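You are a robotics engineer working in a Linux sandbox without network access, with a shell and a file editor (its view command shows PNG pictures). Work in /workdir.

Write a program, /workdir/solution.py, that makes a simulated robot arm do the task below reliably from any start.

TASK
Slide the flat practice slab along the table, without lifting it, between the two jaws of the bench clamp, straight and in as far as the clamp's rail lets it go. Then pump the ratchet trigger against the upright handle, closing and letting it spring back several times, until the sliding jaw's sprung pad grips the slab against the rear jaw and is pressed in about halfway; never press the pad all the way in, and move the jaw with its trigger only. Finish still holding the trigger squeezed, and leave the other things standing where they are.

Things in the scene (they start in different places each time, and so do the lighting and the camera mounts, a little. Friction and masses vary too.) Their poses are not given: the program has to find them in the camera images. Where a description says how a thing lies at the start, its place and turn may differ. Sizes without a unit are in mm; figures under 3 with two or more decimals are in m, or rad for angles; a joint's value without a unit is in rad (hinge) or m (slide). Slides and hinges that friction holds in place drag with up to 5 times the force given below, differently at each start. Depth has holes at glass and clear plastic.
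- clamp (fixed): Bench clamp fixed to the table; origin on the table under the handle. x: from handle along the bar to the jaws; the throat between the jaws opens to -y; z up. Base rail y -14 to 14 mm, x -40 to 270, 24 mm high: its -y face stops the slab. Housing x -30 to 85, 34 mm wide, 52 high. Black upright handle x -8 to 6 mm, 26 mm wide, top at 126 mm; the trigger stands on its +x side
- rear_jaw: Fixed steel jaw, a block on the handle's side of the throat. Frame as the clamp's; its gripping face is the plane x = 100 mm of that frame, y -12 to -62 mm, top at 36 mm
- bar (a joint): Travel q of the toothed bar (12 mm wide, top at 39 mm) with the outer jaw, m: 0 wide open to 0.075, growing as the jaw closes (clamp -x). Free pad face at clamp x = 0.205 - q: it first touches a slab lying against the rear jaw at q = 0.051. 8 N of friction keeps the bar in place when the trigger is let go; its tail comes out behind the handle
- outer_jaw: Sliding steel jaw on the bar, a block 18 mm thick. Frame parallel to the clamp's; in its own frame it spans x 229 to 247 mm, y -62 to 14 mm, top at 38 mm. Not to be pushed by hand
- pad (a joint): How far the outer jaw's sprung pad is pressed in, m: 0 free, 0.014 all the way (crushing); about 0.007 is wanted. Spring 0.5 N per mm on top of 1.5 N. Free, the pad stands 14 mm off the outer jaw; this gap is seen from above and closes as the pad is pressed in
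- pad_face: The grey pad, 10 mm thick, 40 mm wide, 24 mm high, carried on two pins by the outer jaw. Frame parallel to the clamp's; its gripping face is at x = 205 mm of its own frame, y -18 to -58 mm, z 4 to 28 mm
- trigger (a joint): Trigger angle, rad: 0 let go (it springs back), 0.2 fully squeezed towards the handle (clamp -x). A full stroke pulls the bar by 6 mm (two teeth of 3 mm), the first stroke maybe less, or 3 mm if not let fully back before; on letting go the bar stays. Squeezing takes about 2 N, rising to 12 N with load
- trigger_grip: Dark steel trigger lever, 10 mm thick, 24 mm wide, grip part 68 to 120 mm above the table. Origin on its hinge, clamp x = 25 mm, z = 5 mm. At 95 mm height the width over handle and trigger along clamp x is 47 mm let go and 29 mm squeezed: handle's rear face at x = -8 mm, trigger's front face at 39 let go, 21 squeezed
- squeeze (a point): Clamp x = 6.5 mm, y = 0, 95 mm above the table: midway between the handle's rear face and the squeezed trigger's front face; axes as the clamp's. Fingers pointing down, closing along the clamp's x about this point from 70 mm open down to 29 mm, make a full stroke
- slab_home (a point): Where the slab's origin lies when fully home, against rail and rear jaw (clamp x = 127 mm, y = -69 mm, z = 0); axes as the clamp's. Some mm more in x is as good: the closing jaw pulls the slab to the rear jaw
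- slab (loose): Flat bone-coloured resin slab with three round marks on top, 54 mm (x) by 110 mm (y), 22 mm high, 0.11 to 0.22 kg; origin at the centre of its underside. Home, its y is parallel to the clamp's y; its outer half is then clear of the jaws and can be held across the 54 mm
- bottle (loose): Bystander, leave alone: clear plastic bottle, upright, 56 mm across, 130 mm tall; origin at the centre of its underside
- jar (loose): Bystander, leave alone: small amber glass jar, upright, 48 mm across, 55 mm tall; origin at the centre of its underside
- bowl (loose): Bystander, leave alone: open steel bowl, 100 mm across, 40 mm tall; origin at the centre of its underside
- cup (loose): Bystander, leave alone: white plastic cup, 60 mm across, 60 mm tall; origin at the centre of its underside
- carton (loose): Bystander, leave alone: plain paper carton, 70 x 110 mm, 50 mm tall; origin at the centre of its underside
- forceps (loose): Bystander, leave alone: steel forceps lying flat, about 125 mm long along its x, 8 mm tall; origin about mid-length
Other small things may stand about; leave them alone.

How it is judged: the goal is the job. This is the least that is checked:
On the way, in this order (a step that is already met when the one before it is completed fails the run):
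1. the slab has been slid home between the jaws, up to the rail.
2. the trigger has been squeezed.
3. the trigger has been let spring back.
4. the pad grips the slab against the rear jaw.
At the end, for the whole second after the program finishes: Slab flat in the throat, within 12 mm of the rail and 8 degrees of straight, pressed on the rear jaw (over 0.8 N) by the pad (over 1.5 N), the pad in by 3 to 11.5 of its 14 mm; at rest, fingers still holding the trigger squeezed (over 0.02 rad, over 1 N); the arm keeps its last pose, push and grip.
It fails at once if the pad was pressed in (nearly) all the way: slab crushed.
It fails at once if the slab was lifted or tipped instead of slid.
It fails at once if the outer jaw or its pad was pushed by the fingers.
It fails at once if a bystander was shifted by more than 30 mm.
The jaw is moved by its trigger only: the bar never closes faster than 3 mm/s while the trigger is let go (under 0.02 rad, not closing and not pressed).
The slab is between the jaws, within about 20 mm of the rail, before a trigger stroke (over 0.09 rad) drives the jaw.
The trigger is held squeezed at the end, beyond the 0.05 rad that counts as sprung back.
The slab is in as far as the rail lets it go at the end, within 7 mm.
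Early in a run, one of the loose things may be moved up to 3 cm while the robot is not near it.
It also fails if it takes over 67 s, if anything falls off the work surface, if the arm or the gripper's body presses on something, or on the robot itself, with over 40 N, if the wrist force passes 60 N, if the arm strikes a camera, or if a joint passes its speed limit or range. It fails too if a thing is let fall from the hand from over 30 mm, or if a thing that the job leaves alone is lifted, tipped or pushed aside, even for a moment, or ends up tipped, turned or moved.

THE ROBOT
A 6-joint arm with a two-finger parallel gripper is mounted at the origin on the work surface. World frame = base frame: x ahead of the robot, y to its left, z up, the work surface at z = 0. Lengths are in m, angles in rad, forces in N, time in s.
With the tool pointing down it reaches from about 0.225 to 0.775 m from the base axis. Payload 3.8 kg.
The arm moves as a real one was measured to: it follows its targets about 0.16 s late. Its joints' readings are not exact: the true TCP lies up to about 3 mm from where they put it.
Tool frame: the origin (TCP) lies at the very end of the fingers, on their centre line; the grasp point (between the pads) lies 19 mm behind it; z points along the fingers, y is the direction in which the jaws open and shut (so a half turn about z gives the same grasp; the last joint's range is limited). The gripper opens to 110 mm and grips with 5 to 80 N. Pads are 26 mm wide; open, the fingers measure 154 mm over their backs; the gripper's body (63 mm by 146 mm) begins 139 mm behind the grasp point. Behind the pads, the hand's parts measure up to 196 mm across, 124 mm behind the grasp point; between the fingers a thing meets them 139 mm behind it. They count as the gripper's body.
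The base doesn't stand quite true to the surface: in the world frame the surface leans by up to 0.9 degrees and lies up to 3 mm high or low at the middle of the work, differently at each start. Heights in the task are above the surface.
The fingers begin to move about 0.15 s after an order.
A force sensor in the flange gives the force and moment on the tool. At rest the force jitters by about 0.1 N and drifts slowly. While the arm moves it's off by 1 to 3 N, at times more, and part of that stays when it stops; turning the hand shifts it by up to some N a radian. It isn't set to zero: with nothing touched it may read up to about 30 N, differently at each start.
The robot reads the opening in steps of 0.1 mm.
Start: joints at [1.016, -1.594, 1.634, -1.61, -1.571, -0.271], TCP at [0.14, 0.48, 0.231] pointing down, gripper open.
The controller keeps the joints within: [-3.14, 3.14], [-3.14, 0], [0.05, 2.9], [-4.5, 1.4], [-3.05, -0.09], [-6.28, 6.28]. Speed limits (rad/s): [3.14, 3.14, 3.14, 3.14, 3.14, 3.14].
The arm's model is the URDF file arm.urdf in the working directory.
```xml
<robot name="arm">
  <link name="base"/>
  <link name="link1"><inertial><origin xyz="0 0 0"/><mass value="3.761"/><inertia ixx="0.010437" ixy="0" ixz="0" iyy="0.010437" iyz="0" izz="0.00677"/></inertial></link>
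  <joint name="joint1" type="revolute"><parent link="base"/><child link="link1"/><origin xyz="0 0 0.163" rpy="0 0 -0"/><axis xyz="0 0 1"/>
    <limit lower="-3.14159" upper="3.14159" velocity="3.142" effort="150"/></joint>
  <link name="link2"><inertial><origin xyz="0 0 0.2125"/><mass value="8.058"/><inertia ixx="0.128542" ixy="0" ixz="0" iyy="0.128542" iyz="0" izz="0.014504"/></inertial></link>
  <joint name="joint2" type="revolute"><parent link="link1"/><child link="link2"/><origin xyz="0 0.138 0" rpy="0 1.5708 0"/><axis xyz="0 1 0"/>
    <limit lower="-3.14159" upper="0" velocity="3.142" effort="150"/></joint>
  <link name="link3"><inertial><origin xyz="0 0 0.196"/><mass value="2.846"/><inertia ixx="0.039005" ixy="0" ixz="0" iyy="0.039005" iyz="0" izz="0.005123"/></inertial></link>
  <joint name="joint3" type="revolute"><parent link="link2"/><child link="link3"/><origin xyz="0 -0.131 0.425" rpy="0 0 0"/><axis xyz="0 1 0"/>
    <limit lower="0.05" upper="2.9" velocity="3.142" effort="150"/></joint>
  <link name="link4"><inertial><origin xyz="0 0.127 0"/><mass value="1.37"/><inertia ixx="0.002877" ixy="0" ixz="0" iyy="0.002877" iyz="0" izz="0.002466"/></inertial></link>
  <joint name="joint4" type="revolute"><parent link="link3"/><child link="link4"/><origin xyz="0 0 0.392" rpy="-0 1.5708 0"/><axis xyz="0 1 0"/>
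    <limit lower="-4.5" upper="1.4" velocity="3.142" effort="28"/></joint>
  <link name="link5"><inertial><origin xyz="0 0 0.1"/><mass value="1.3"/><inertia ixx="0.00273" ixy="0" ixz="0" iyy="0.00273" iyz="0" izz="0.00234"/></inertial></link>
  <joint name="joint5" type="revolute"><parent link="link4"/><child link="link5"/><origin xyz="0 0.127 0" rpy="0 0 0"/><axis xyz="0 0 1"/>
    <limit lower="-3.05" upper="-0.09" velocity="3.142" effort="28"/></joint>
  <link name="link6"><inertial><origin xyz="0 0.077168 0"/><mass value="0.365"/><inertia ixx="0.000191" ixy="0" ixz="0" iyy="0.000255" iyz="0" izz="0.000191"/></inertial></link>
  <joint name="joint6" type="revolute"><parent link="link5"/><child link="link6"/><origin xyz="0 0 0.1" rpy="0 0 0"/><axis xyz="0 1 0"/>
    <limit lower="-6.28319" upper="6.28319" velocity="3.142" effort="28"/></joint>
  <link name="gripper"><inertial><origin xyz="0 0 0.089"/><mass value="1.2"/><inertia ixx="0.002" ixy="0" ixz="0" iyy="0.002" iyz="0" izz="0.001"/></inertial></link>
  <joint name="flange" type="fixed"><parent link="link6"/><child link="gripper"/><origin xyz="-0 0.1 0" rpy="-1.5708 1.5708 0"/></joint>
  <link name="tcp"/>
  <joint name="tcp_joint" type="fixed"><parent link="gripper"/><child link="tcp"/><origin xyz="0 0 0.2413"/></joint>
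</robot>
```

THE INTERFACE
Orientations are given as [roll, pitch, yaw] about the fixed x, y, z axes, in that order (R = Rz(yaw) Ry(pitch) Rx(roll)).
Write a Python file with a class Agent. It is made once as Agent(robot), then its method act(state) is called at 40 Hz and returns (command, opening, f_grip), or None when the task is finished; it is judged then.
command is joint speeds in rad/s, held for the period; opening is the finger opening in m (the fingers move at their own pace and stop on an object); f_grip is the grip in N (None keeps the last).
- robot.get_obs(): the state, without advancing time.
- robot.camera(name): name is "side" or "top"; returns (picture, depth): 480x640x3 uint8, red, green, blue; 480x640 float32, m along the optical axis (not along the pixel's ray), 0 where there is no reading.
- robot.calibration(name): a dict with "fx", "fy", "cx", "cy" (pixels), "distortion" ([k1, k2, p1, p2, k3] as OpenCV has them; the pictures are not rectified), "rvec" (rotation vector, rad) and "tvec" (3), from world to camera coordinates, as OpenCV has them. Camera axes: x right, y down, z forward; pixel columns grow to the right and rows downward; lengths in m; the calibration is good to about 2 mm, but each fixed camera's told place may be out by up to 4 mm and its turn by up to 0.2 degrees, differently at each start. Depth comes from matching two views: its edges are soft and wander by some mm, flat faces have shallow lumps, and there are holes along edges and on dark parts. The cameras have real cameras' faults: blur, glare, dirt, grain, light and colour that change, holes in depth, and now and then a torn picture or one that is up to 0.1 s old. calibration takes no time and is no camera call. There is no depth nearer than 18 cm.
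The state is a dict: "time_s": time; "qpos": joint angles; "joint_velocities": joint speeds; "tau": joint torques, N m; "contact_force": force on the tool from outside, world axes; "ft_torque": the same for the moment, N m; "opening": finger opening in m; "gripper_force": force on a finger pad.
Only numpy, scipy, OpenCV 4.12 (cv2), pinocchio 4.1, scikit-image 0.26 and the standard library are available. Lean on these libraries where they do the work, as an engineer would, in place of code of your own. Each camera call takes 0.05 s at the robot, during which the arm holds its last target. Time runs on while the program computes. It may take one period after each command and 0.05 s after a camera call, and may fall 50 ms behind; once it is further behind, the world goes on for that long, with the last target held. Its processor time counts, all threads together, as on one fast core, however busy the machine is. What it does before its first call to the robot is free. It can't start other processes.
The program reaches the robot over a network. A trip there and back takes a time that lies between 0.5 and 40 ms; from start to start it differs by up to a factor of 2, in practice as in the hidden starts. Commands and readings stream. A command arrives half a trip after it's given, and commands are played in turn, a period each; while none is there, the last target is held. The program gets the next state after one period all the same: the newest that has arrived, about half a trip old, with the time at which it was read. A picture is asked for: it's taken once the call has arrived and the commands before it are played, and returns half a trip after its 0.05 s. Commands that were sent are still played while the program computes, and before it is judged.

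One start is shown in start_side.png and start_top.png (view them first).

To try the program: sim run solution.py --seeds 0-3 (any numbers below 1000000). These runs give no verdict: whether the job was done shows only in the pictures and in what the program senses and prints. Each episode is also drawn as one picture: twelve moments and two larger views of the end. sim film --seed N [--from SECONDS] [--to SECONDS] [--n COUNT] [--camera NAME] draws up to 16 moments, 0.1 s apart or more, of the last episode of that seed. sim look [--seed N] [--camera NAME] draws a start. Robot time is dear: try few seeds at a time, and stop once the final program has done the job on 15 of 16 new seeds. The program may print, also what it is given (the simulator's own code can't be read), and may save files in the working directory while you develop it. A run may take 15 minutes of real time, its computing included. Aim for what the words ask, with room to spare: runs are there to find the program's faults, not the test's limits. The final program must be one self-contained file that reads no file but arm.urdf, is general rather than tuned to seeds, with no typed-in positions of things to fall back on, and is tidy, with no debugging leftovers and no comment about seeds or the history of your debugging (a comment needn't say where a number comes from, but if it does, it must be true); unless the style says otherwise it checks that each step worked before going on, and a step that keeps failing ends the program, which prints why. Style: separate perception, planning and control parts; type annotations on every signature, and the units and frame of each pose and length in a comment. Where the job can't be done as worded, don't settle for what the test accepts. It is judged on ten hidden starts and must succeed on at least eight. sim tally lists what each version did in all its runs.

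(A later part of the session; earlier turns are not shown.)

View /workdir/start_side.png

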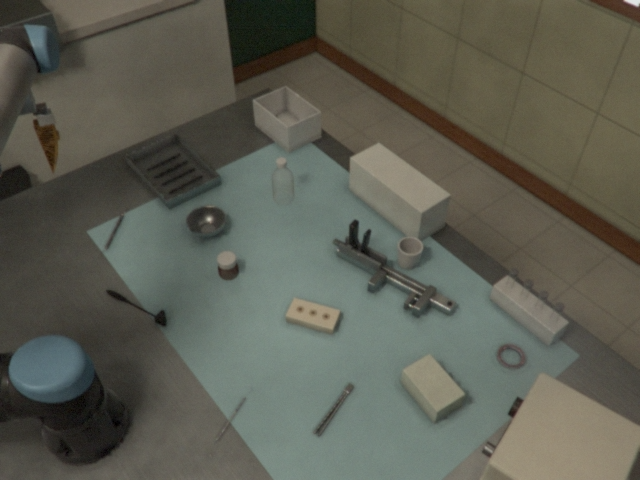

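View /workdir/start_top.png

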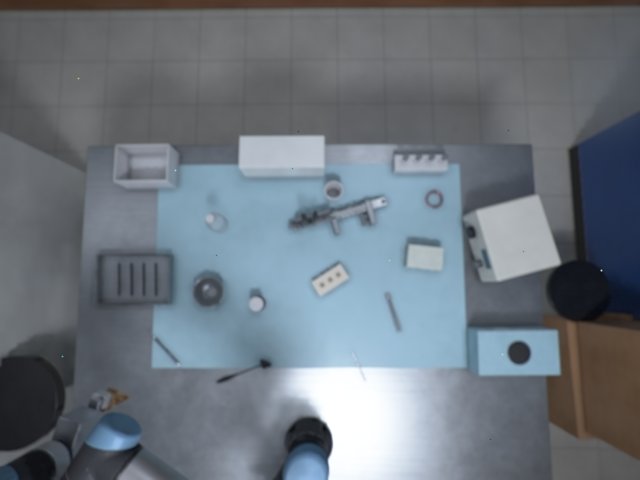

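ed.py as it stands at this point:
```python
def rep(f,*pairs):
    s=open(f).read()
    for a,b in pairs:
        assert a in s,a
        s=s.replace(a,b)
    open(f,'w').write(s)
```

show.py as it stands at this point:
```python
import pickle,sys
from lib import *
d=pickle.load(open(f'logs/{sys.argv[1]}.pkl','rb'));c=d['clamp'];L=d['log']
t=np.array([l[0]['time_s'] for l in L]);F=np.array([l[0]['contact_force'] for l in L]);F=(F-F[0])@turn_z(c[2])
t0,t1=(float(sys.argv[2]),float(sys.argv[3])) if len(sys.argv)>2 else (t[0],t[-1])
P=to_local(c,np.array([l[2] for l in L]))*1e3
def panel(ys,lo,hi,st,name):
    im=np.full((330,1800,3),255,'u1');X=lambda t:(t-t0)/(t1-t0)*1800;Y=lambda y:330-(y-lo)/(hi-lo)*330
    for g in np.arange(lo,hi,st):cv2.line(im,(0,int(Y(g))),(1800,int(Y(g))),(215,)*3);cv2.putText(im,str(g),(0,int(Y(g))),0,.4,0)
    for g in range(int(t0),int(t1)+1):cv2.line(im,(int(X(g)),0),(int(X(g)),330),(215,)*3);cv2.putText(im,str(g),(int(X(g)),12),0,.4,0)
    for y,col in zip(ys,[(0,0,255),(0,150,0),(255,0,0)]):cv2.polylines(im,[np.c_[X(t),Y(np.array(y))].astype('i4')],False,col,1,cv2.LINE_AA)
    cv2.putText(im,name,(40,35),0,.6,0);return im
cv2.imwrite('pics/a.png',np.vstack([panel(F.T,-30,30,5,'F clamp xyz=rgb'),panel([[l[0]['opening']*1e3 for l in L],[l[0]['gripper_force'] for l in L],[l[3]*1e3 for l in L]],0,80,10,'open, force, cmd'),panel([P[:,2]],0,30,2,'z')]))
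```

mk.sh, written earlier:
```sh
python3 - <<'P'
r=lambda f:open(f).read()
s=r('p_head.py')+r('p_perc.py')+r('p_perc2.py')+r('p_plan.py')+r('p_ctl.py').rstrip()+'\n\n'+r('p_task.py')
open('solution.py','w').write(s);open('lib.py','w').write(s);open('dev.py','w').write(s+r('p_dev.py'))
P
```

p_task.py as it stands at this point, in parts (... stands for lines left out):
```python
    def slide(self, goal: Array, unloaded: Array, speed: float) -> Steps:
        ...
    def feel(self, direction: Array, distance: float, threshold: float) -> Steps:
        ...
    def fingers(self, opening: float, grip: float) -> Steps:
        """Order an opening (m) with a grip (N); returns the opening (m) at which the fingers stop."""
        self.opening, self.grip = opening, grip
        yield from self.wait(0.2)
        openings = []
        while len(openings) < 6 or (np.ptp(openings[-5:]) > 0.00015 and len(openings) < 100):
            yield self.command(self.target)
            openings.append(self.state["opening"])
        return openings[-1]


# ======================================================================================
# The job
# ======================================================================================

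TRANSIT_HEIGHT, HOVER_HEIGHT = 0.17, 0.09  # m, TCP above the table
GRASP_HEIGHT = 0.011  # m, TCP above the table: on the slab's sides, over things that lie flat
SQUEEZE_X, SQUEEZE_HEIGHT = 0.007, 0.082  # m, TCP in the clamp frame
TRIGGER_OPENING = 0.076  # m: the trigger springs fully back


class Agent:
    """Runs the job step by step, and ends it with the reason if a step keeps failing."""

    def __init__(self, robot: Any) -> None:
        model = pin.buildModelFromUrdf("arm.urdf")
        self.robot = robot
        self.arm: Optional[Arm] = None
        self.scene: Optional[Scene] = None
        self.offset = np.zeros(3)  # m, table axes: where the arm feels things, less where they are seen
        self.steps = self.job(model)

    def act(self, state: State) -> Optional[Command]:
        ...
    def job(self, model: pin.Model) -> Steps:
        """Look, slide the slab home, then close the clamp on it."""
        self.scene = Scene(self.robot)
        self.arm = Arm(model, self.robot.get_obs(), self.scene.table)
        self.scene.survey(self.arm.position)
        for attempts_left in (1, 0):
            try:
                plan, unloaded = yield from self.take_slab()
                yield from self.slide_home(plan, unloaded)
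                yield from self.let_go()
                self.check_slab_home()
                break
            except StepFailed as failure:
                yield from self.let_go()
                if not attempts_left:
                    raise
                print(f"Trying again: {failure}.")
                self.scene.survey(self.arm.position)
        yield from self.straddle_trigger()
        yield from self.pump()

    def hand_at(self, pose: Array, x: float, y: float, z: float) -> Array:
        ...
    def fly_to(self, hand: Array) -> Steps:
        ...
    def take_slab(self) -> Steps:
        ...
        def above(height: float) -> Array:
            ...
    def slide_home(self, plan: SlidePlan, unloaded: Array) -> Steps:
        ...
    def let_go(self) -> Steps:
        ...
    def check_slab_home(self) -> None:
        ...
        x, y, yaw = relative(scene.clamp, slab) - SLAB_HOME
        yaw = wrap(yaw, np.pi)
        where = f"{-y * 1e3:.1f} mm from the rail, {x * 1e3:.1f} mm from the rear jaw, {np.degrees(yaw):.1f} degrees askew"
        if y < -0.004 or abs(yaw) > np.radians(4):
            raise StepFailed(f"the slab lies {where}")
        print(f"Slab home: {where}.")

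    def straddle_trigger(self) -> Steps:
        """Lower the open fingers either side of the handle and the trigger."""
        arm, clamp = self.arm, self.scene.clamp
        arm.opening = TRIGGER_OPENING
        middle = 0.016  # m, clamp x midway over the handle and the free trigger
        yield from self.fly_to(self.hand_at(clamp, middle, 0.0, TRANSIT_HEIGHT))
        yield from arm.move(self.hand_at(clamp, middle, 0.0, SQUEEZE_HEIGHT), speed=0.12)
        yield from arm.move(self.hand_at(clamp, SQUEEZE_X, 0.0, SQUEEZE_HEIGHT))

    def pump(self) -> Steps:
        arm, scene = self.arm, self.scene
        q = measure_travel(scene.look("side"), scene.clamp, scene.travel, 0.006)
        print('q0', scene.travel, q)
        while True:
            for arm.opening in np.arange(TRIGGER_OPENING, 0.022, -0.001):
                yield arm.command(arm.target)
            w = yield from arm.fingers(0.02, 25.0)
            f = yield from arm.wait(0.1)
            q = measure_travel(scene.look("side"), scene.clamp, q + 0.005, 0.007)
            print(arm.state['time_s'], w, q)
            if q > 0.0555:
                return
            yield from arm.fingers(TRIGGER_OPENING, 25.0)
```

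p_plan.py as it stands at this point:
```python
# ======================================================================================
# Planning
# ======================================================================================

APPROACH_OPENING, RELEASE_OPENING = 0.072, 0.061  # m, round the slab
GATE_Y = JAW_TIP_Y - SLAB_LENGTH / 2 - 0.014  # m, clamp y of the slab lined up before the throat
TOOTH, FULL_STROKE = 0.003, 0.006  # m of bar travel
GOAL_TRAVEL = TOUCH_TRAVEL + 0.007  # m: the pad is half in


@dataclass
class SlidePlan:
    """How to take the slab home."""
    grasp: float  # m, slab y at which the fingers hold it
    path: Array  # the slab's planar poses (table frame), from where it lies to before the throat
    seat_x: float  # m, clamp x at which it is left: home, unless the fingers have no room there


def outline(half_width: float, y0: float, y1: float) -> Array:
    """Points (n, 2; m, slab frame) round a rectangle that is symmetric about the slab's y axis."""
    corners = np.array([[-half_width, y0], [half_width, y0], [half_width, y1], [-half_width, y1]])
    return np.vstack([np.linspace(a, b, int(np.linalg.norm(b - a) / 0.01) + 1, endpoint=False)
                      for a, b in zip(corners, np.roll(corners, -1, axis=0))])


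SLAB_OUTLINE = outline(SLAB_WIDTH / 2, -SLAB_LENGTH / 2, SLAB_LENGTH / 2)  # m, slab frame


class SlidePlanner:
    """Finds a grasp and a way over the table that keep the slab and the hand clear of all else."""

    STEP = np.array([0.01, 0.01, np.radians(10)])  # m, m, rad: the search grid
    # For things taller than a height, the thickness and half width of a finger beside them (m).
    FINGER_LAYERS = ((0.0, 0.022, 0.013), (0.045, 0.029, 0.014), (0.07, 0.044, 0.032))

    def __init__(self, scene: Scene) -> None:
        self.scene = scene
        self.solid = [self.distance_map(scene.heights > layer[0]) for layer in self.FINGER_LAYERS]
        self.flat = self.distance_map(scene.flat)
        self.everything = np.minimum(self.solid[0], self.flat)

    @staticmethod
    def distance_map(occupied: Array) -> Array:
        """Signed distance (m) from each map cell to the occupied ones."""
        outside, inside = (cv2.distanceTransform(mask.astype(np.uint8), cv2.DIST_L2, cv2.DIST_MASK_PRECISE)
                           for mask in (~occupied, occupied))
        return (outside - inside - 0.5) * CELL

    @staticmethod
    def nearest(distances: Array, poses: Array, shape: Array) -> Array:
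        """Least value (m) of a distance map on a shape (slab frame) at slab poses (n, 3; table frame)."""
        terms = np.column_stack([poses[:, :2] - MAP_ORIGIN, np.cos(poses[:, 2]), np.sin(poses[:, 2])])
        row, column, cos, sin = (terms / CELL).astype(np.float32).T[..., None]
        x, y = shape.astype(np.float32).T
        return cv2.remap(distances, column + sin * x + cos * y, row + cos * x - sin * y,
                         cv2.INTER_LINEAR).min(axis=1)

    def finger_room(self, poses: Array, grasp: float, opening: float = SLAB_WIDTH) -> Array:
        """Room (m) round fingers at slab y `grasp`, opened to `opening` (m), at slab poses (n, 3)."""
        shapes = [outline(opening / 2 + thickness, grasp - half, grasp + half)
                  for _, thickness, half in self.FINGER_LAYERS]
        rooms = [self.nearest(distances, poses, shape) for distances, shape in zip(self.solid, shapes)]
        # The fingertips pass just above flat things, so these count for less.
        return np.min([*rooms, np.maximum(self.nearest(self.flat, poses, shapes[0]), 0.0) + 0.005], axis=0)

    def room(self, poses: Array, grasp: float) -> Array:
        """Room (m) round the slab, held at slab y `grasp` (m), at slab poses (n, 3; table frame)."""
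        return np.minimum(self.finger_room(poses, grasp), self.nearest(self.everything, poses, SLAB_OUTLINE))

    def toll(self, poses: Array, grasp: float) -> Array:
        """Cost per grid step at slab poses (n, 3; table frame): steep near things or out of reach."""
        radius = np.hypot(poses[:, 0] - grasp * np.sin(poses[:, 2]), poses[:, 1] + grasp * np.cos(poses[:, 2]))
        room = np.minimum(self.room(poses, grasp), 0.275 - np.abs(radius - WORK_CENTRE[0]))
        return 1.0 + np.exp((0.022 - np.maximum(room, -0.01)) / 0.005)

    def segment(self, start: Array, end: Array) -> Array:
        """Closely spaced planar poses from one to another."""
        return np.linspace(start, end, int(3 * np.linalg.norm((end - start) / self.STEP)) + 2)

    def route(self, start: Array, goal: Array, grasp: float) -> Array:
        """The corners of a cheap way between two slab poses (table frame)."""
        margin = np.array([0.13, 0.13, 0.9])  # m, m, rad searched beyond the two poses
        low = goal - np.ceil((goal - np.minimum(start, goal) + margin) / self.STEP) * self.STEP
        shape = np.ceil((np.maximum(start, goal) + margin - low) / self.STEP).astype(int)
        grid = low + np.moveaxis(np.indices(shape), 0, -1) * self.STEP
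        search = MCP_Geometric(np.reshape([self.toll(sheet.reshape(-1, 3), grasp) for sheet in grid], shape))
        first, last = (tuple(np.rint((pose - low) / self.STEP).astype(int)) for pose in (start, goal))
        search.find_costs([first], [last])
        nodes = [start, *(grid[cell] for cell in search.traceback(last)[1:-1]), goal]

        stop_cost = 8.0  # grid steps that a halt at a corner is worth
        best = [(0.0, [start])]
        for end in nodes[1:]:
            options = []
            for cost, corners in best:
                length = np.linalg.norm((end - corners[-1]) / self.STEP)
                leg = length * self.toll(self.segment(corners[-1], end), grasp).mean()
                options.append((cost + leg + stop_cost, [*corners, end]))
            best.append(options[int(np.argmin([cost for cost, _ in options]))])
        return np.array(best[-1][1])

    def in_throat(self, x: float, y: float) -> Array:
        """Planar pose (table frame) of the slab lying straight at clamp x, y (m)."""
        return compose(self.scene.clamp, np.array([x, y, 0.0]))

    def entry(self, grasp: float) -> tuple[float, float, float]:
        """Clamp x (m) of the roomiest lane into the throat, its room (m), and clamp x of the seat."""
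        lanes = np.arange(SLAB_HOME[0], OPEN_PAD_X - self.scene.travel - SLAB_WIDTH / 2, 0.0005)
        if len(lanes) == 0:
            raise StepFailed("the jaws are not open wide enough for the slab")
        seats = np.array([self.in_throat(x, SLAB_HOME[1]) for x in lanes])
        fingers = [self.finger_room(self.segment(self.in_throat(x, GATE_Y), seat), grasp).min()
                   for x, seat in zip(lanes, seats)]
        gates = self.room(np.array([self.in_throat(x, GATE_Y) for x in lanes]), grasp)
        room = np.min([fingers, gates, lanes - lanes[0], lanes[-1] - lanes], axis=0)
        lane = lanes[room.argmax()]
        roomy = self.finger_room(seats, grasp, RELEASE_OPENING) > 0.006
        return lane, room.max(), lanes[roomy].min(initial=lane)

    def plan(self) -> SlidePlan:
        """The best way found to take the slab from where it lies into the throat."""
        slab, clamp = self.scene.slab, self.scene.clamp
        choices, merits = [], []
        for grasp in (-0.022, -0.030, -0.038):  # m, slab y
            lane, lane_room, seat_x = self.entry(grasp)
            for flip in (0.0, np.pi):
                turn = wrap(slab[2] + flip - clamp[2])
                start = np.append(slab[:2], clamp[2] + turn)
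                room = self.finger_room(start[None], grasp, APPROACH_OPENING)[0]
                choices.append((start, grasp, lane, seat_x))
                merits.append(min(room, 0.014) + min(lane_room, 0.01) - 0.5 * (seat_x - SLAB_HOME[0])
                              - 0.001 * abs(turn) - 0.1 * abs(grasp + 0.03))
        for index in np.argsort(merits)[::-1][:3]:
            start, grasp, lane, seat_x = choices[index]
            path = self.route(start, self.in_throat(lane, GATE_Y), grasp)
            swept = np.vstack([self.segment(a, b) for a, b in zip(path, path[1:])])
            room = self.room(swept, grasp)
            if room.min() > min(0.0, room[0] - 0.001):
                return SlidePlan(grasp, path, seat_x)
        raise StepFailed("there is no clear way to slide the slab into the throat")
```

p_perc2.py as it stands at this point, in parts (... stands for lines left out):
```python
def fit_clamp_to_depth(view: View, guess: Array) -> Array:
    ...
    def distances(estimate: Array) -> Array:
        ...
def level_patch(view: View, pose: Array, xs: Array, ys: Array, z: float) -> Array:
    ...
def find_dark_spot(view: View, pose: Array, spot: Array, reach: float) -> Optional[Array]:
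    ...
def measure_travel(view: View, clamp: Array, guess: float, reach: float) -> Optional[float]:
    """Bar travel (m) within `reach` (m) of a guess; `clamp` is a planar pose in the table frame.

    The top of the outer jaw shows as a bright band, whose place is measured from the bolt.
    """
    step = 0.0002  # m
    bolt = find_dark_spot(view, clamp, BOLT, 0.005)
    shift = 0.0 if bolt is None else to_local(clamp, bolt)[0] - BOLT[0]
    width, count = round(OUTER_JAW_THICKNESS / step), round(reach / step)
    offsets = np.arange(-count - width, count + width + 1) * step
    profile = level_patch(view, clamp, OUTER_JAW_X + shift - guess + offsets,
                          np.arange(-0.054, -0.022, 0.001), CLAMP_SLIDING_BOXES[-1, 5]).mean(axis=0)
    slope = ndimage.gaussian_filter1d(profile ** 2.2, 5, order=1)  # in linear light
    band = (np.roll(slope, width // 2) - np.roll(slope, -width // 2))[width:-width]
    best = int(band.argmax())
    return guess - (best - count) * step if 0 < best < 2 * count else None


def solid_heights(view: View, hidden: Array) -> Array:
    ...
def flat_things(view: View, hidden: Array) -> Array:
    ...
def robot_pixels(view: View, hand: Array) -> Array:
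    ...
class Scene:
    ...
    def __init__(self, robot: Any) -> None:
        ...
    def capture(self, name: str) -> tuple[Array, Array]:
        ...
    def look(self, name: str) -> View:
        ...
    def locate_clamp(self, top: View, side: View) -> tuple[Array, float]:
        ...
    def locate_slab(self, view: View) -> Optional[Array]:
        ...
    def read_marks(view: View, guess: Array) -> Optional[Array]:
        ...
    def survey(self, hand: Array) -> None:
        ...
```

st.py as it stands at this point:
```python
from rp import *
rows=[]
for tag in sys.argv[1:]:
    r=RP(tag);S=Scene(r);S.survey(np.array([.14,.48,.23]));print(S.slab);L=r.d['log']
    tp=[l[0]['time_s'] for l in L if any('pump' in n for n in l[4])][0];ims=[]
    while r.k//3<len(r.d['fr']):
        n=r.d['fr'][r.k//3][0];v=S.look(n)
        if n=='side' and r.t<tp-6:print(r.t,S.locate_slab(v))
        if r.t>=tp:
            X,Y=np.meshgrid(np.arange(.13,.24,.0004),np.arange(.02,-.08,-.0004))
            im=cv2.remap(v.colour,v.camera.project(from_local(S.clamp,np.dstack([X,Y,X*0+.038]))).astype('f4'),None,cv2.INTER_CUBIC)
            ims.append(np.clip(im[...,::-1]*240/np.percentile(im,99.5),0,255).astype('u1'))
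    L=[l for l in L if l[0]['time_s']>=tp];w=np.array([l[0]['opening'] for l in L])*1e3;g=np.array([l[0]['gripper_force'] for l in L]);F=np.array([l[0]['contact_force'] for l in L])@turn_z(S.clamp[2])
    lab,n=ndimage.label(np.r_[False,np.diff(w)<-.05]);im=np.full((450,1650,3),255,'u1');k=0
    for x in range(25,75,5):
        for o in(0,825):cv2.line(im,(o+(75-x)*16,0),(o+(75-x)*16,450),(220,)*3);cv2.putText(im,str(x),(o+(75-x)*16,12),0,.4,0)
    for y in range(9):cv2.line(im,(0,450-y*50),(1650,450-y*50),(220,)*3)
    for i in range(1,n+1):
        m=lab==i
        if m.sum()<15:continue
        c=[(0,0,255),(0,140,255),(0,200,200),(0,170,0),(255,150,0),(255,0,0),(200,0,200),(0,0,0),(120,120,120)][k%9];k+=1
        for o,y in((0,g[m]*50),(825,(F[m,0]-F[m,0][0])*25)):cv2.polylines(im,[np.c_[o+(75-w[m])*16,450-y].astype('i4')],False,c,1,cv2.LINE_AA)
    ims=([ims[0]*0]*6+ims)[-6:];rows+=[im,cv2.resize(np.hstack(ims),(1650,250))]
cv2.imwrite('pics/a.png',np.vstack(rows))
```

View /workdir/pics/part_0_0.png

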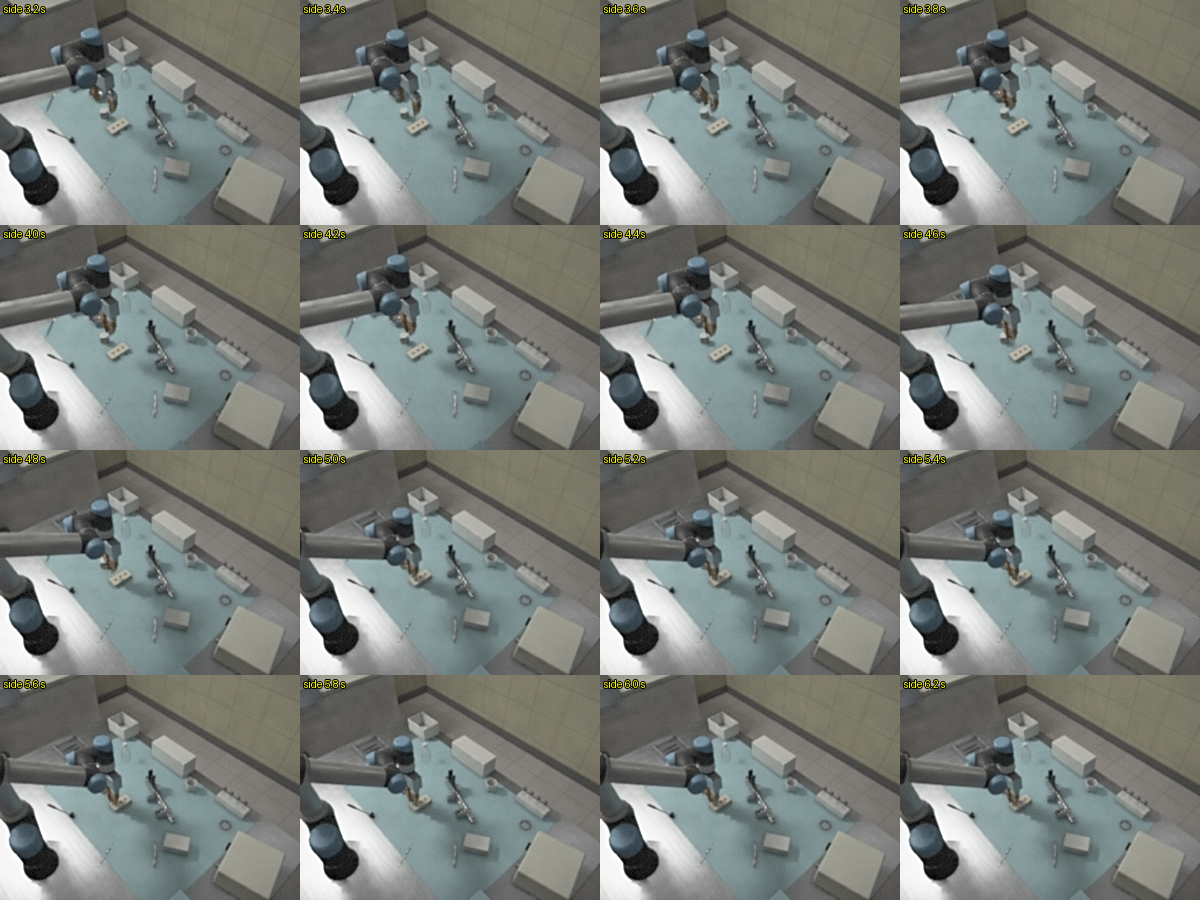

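```bash
cd /workdir; python3 - <<'E'
from ed import rep
s=open('p_task.py').read()
s=s[:s.index("    def straddle_trigger")]+'''    def straddle_trigger(self) -> Steps:
        """Lower the fingers round handle and trigger, and centre them by touching the trigger."""
        arm, clamp = self.arm, self.scene.clamp
        arm.opening, x = 0.080, SQUEEZE_X + 0.004  # m; m, clamp x
        yield from self.fly_to(self.hand_at(clamp, x, 0.0, TRANSIT_HEIGHT))
        yield from arm.move(self.hand_at(clamp, x, 0.0, SQUEEZE_HEIGHT), speed=0.15)
        yield from arm.wait(0.1)
        touch = yield from arm.close_until_touch(TRIGGER_TOUCH - 0.025)
        if touch is None:
            raise StepFailed("the trigger was not felt")
        yield from arm.move(self.hand_at(clamp, x + (touch - TRIGGER_TOUCH) / 2, 0.0, SQUEEZE_HEIGHT))

    def pump(self) -> Steps:
        """Work the trigger until the pad is about half in, and keep the last stroke squeezed."""
        arm, scene = self.arm, self.scene
        ratchet, misses = Ratchet(scene.travel), 0
        while teeth := ratchet.teeth_wanted():
            yield from arm.fingers(LET_BACK_OPENING[teeth], SQUEEZE_GRIP)
            openings, forces = yield from arm.squeeze(SQUEEZE_GRIP)
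            if not 0.02 < openings[-1] < 0.032:
                raise StepFailed(f"the squeeze ended at {openings[-1] * 1e3:.0f} mm, not at the trigger's stop")
            seen = measure_travel(scene.look("side"), scene.clamp, ratchet.travel + teeth * TOOTH / 2, 0.008)
            effort = float(np.interp(EFFORT_OPENING, openings[::-1], forces[::-1]))
            misses = 0 if ratchet.record(teeth, seen, effort) else misses + 1
            if misses == 3:
                raise StepFailed("the jaw does not follow the trigger")
        if not ratchet.pad_felt():
            raise StepFailed("the jaw is at its goal, but the pad's spring was not felt; holding on")
        print(f"Clamped: the pad is in by about {(ratchet.travel - TOUCH_TRAVEL) * 1e3:.1f} mm.")
'''
open('p_task.py','w').write(s)
rep('p_task.py',("TRIGGER_OPENING = 0.076  # m: the trigger springs fully back\n","""SQUEEZE_GRIP = 40.0  # N
TRIGGER_TOUCH = 0.0675  # m, opening at which the centred fingers meet the free trigger
LET_BACK_OPENING = {2: 0.072, 1: 0.0475}  # m, opening before a stroke of so many teeth
EFFORT_OPENING = 0.038  # m, opening at which the strokes' forces are compared
SETTLING_TIME = 6.0  # s left at the start for things to be moved
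"""),
("TRANSIT_HEIGHT, HOVER_HEIGHT = 0.17, 0.09","TRANSIT_HEIGHT = 0.17"),
("        self.scene.survey(self.arm.position)\n        for","        yield from self.arm.wait(SETTLING_TIME)\n        self.scene.survey(self.arm.position)\n        for"),
("SETTLING_TIME = 6.0","SETTLING_TIME = 5.0"),
("        return openings[-1]\n",'''        return openings[-1]

    def close_until_touch(self, least: float) -> Steps:
        """Close slowly, at most to `least` (m), and reopen. Returns the opening (m) at first touch, or None."""
        wide, touch = self.opening, None
        while touch is None and self.opening > least:
            self.opening -= 0.025 * PERIOD
            yield self.command(self.target)
            if self.state["gripper_force"] > 0.3:
                touch = self.state["opening"]
        self.opening = wide
        return touch

    def squeeze(self, grip: float) -> Steps:
        """Close steadily until the fingers stall at a grip (N). Returns the openings (m) and pad forces (N)."""
        self.grip, readings = grip, []
        while len(readings) < 120:
            self.opening = max(self.opening - 0.05 * PERIOD, 0.01)
            yield self.command(self.target)
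            readings.append((self.state["opening"], self.state["gripper_force"]))
            if len(readings) > 5 and readings[-5][1] > 0.9 * grip and readings[-5][0] - readings[-1][0] < 0.0003:
                break
        return np.transpose(readings)
'''))
open('p_plan.py','a').write('''class Ratchet:
    """Keeps track of the bar and chooses the strokes.

    The jaw is measured by eye while the pad stands free. Once the gap behind the pad closes the
    jaw's edge no longer shows truly, so from there on the teeth are counted.
    """

    def __init__(self, travel: float) -> None:
        self.travel = travel  # m, best estimate
        self.last_seen = travel  # m
        self.sightings: list[float] = []  # m, measured travels, each carried on by the later strokes
        self.efforts: list[float] = []  # N on a finger at the same point of each full stroke

    def teeth_wanted(self) -> int:
        """Teeth for the next stroke: two, one, or none when the bar is nearest its goal."""
        return int(np.clip(round((GOAL_TRAVEL - self.travel) / TOOTH), 0, 2))

    def record(self, teeth: int, seen: Optional[float], effort: float) -> bool:
        """Note a stroke, the travel seen after it (m) and its effort (N). True if the jaw was seen to move."""
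        advance = teeth * TOOTH
        self.travel += advance
        self.sightings = [travel + advance for travel in self.sightings]
        if teeth == 2:
            self.efforts.append(effort)
        if seen is None:
            return False
        moved, self.last_seen = seen - self.last_seen > 0.0005, seen
        if seen < TOUCH_TRAVEL:
            if self.travel - seen > 0.75 * TOOTH:  # a tooth was missed
                self.sightings = []
            self.sightings.append(seen)
            self.travel = float(np.median(self.sightings))
        return moved

    def pad_felt(self) -> bool:
        """Whether the last full stroke was harder than those before the pad met the slab."""
        return self.efforts[-1] > min(self.efforts) + 0.15


''')
rep('p_plan.py',("TOOTH, FULL_STROKE = 0.003, 0.006","TOOTH = 0.003"))
rep('p_perc2.py',("return guess - (best - count) * step if","return guess - (best - count) * step + 0.001 if"))
open('p_dev.py','a').write('''_rec=Ratchet.record
def _r(s,t,seen,e):
    m=_rec(s,t,seen,e);s.txt=getattr(s,'txt','')+' [%d %s %.2fN]'%(t,seen and round(seen*1e3,1),e)
    if not s.teeth_wanted():print(s.txt,round(s.travel*1e3,1))
    return m
Ratchet.record=_r
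''')
E
sh mk.sh; sim run dev.py --seeds 3-6
```

```text
seed 3: ran (36.23 s, 1.27 s of it while the program computed)
  peaks (forces smoothed over 0.04 s; joint_speed as a share of its limit): {'wrist_N': 15.44, 'joint_speed': 0.44}
  printed:
    Slab home: 2.0 mm from the rail, 1.8 mm from the rear jaw, 0.5 degrees askew.
     [2 36.4 3.97N] [2 42.2 3.98N] [2 48.3 3.97N] [2 54.1 3.98N] [1 56.8 1.26N] 57.3
    Stopped: the jaw is at its goal, but the pad's spring was not felt; holding on.
    tag 375923 offset [-0.1  2.5 -2.7]
seed 4: ran (39.74 s, 1.72 s of it while the program computed)
  peaks (forces smoothed over 0.04 s; joint_speed as a share of its limit): {'wrist_N': 17.03, 'joint_speed': 0.34}
  printed:
    Slab home: -1.0 mm from the rail, -0.0 mm from the rear jaw, -0.2 degrees askew.
     [2 38.2 4.18N] [2 44.8 4.18N] [2 50.1 4.17N] [2 55.6 4.83N] [1 58.3 1.32N] 59.2
    Clamped: the pad is in by about 8.2 mm.
    tag 775657 offset [0.8 3.2 2.4]
seed 5: ran (51.53 s, 2.56 s of it while the program computed)
  peaks (forces smoothed over 0.04 s; joint_speed as a share of its limit): {'wrist_N': 16.91, 'joint_speed': 0.31}
  printed:
    Trying again: a finger came down on the slab.
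    Slab home: 0.4 mm from the rail, 1.2 mm from the rear jaw, 0.0 degrees askew.
     [2 24.8 3.43N] [2 29.8 3.42N] [2 35.9 3.42N] [2 41.7 3.42N] [2 47.8 3.42N] [2 53.0 3.76N] [1 55.3 1.27N] 56.8
    Clamped: the pad is in by about 5.8 mm.
    tag 139215 offset [ 0.3  2.5 -4. ]
seed 6: ran (37.87 s, 1.38 s of it while the program computed)
  peaks (forces smoothed over 0.04 s; joint_speed as a share of its limit): {'wrist_N': 14.57, 'joint_speed': 0.35}
  printed:
    Slab home: 1.4 mm from the rail, 1.7 mm from the rear jaw, 0.0 degrees askew.
     [2 35.5 4.07N] [2 41.3 4.05N] [2 47.4 4.05N] [2 52.8 4.09N] [2 58.4 4.96N] 59.4
    Clamped: the pad is in by about 8.4 mm.
    tag 351459 offset [ 0.1  0.6 -0.6]
seed 3 drawn, picture: /workdir/pics/film_24_3.png
seed 4 drawn, picture: /workdir/pics/film_24_4.png
seed 5 drawn, picture: /workdir/pics/film_24_5.png
seed 6 drawn, picture: /workdir/pics/film_24_6.png
4 run
```

```bash
cd /workdir; sed -i 's/if m.sum()<15/if m.sum()<10/; s/r.t<tp-6/r.t<tp-9/' st.py; python3 show.py 139215 6 40; cp pics/a.png pics/b.png; python3 st.py 375923 775657 139215 351459
```

View /workdir/pics/a.png

View /workdir/pics/b.png

```text
[ 0.46493777 -0.14775895  2.73357542]
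9.1667 [ 0.4868936  -0.15626613  2.73057975]
[ 0.5558724  -0.10753427  2.45218744]
9.2583 [ 0.57316597 -0.116189    2.45263227]
[ 0.5026577  -0.16862375 -0.00754997]
9.9667 [ 0.50298044 -0.16795411 -0.01065226]
16.2417 [ 0.47743173 -0.15638883 -0.01153922]
17.4833 [ 0.47742578 -0.15633089 -0.01274119]
[ 0.5830206  -0.12697716  0.71642095]
9.1917 [ 0.60575717 -0.12956769  0.71067091]
```

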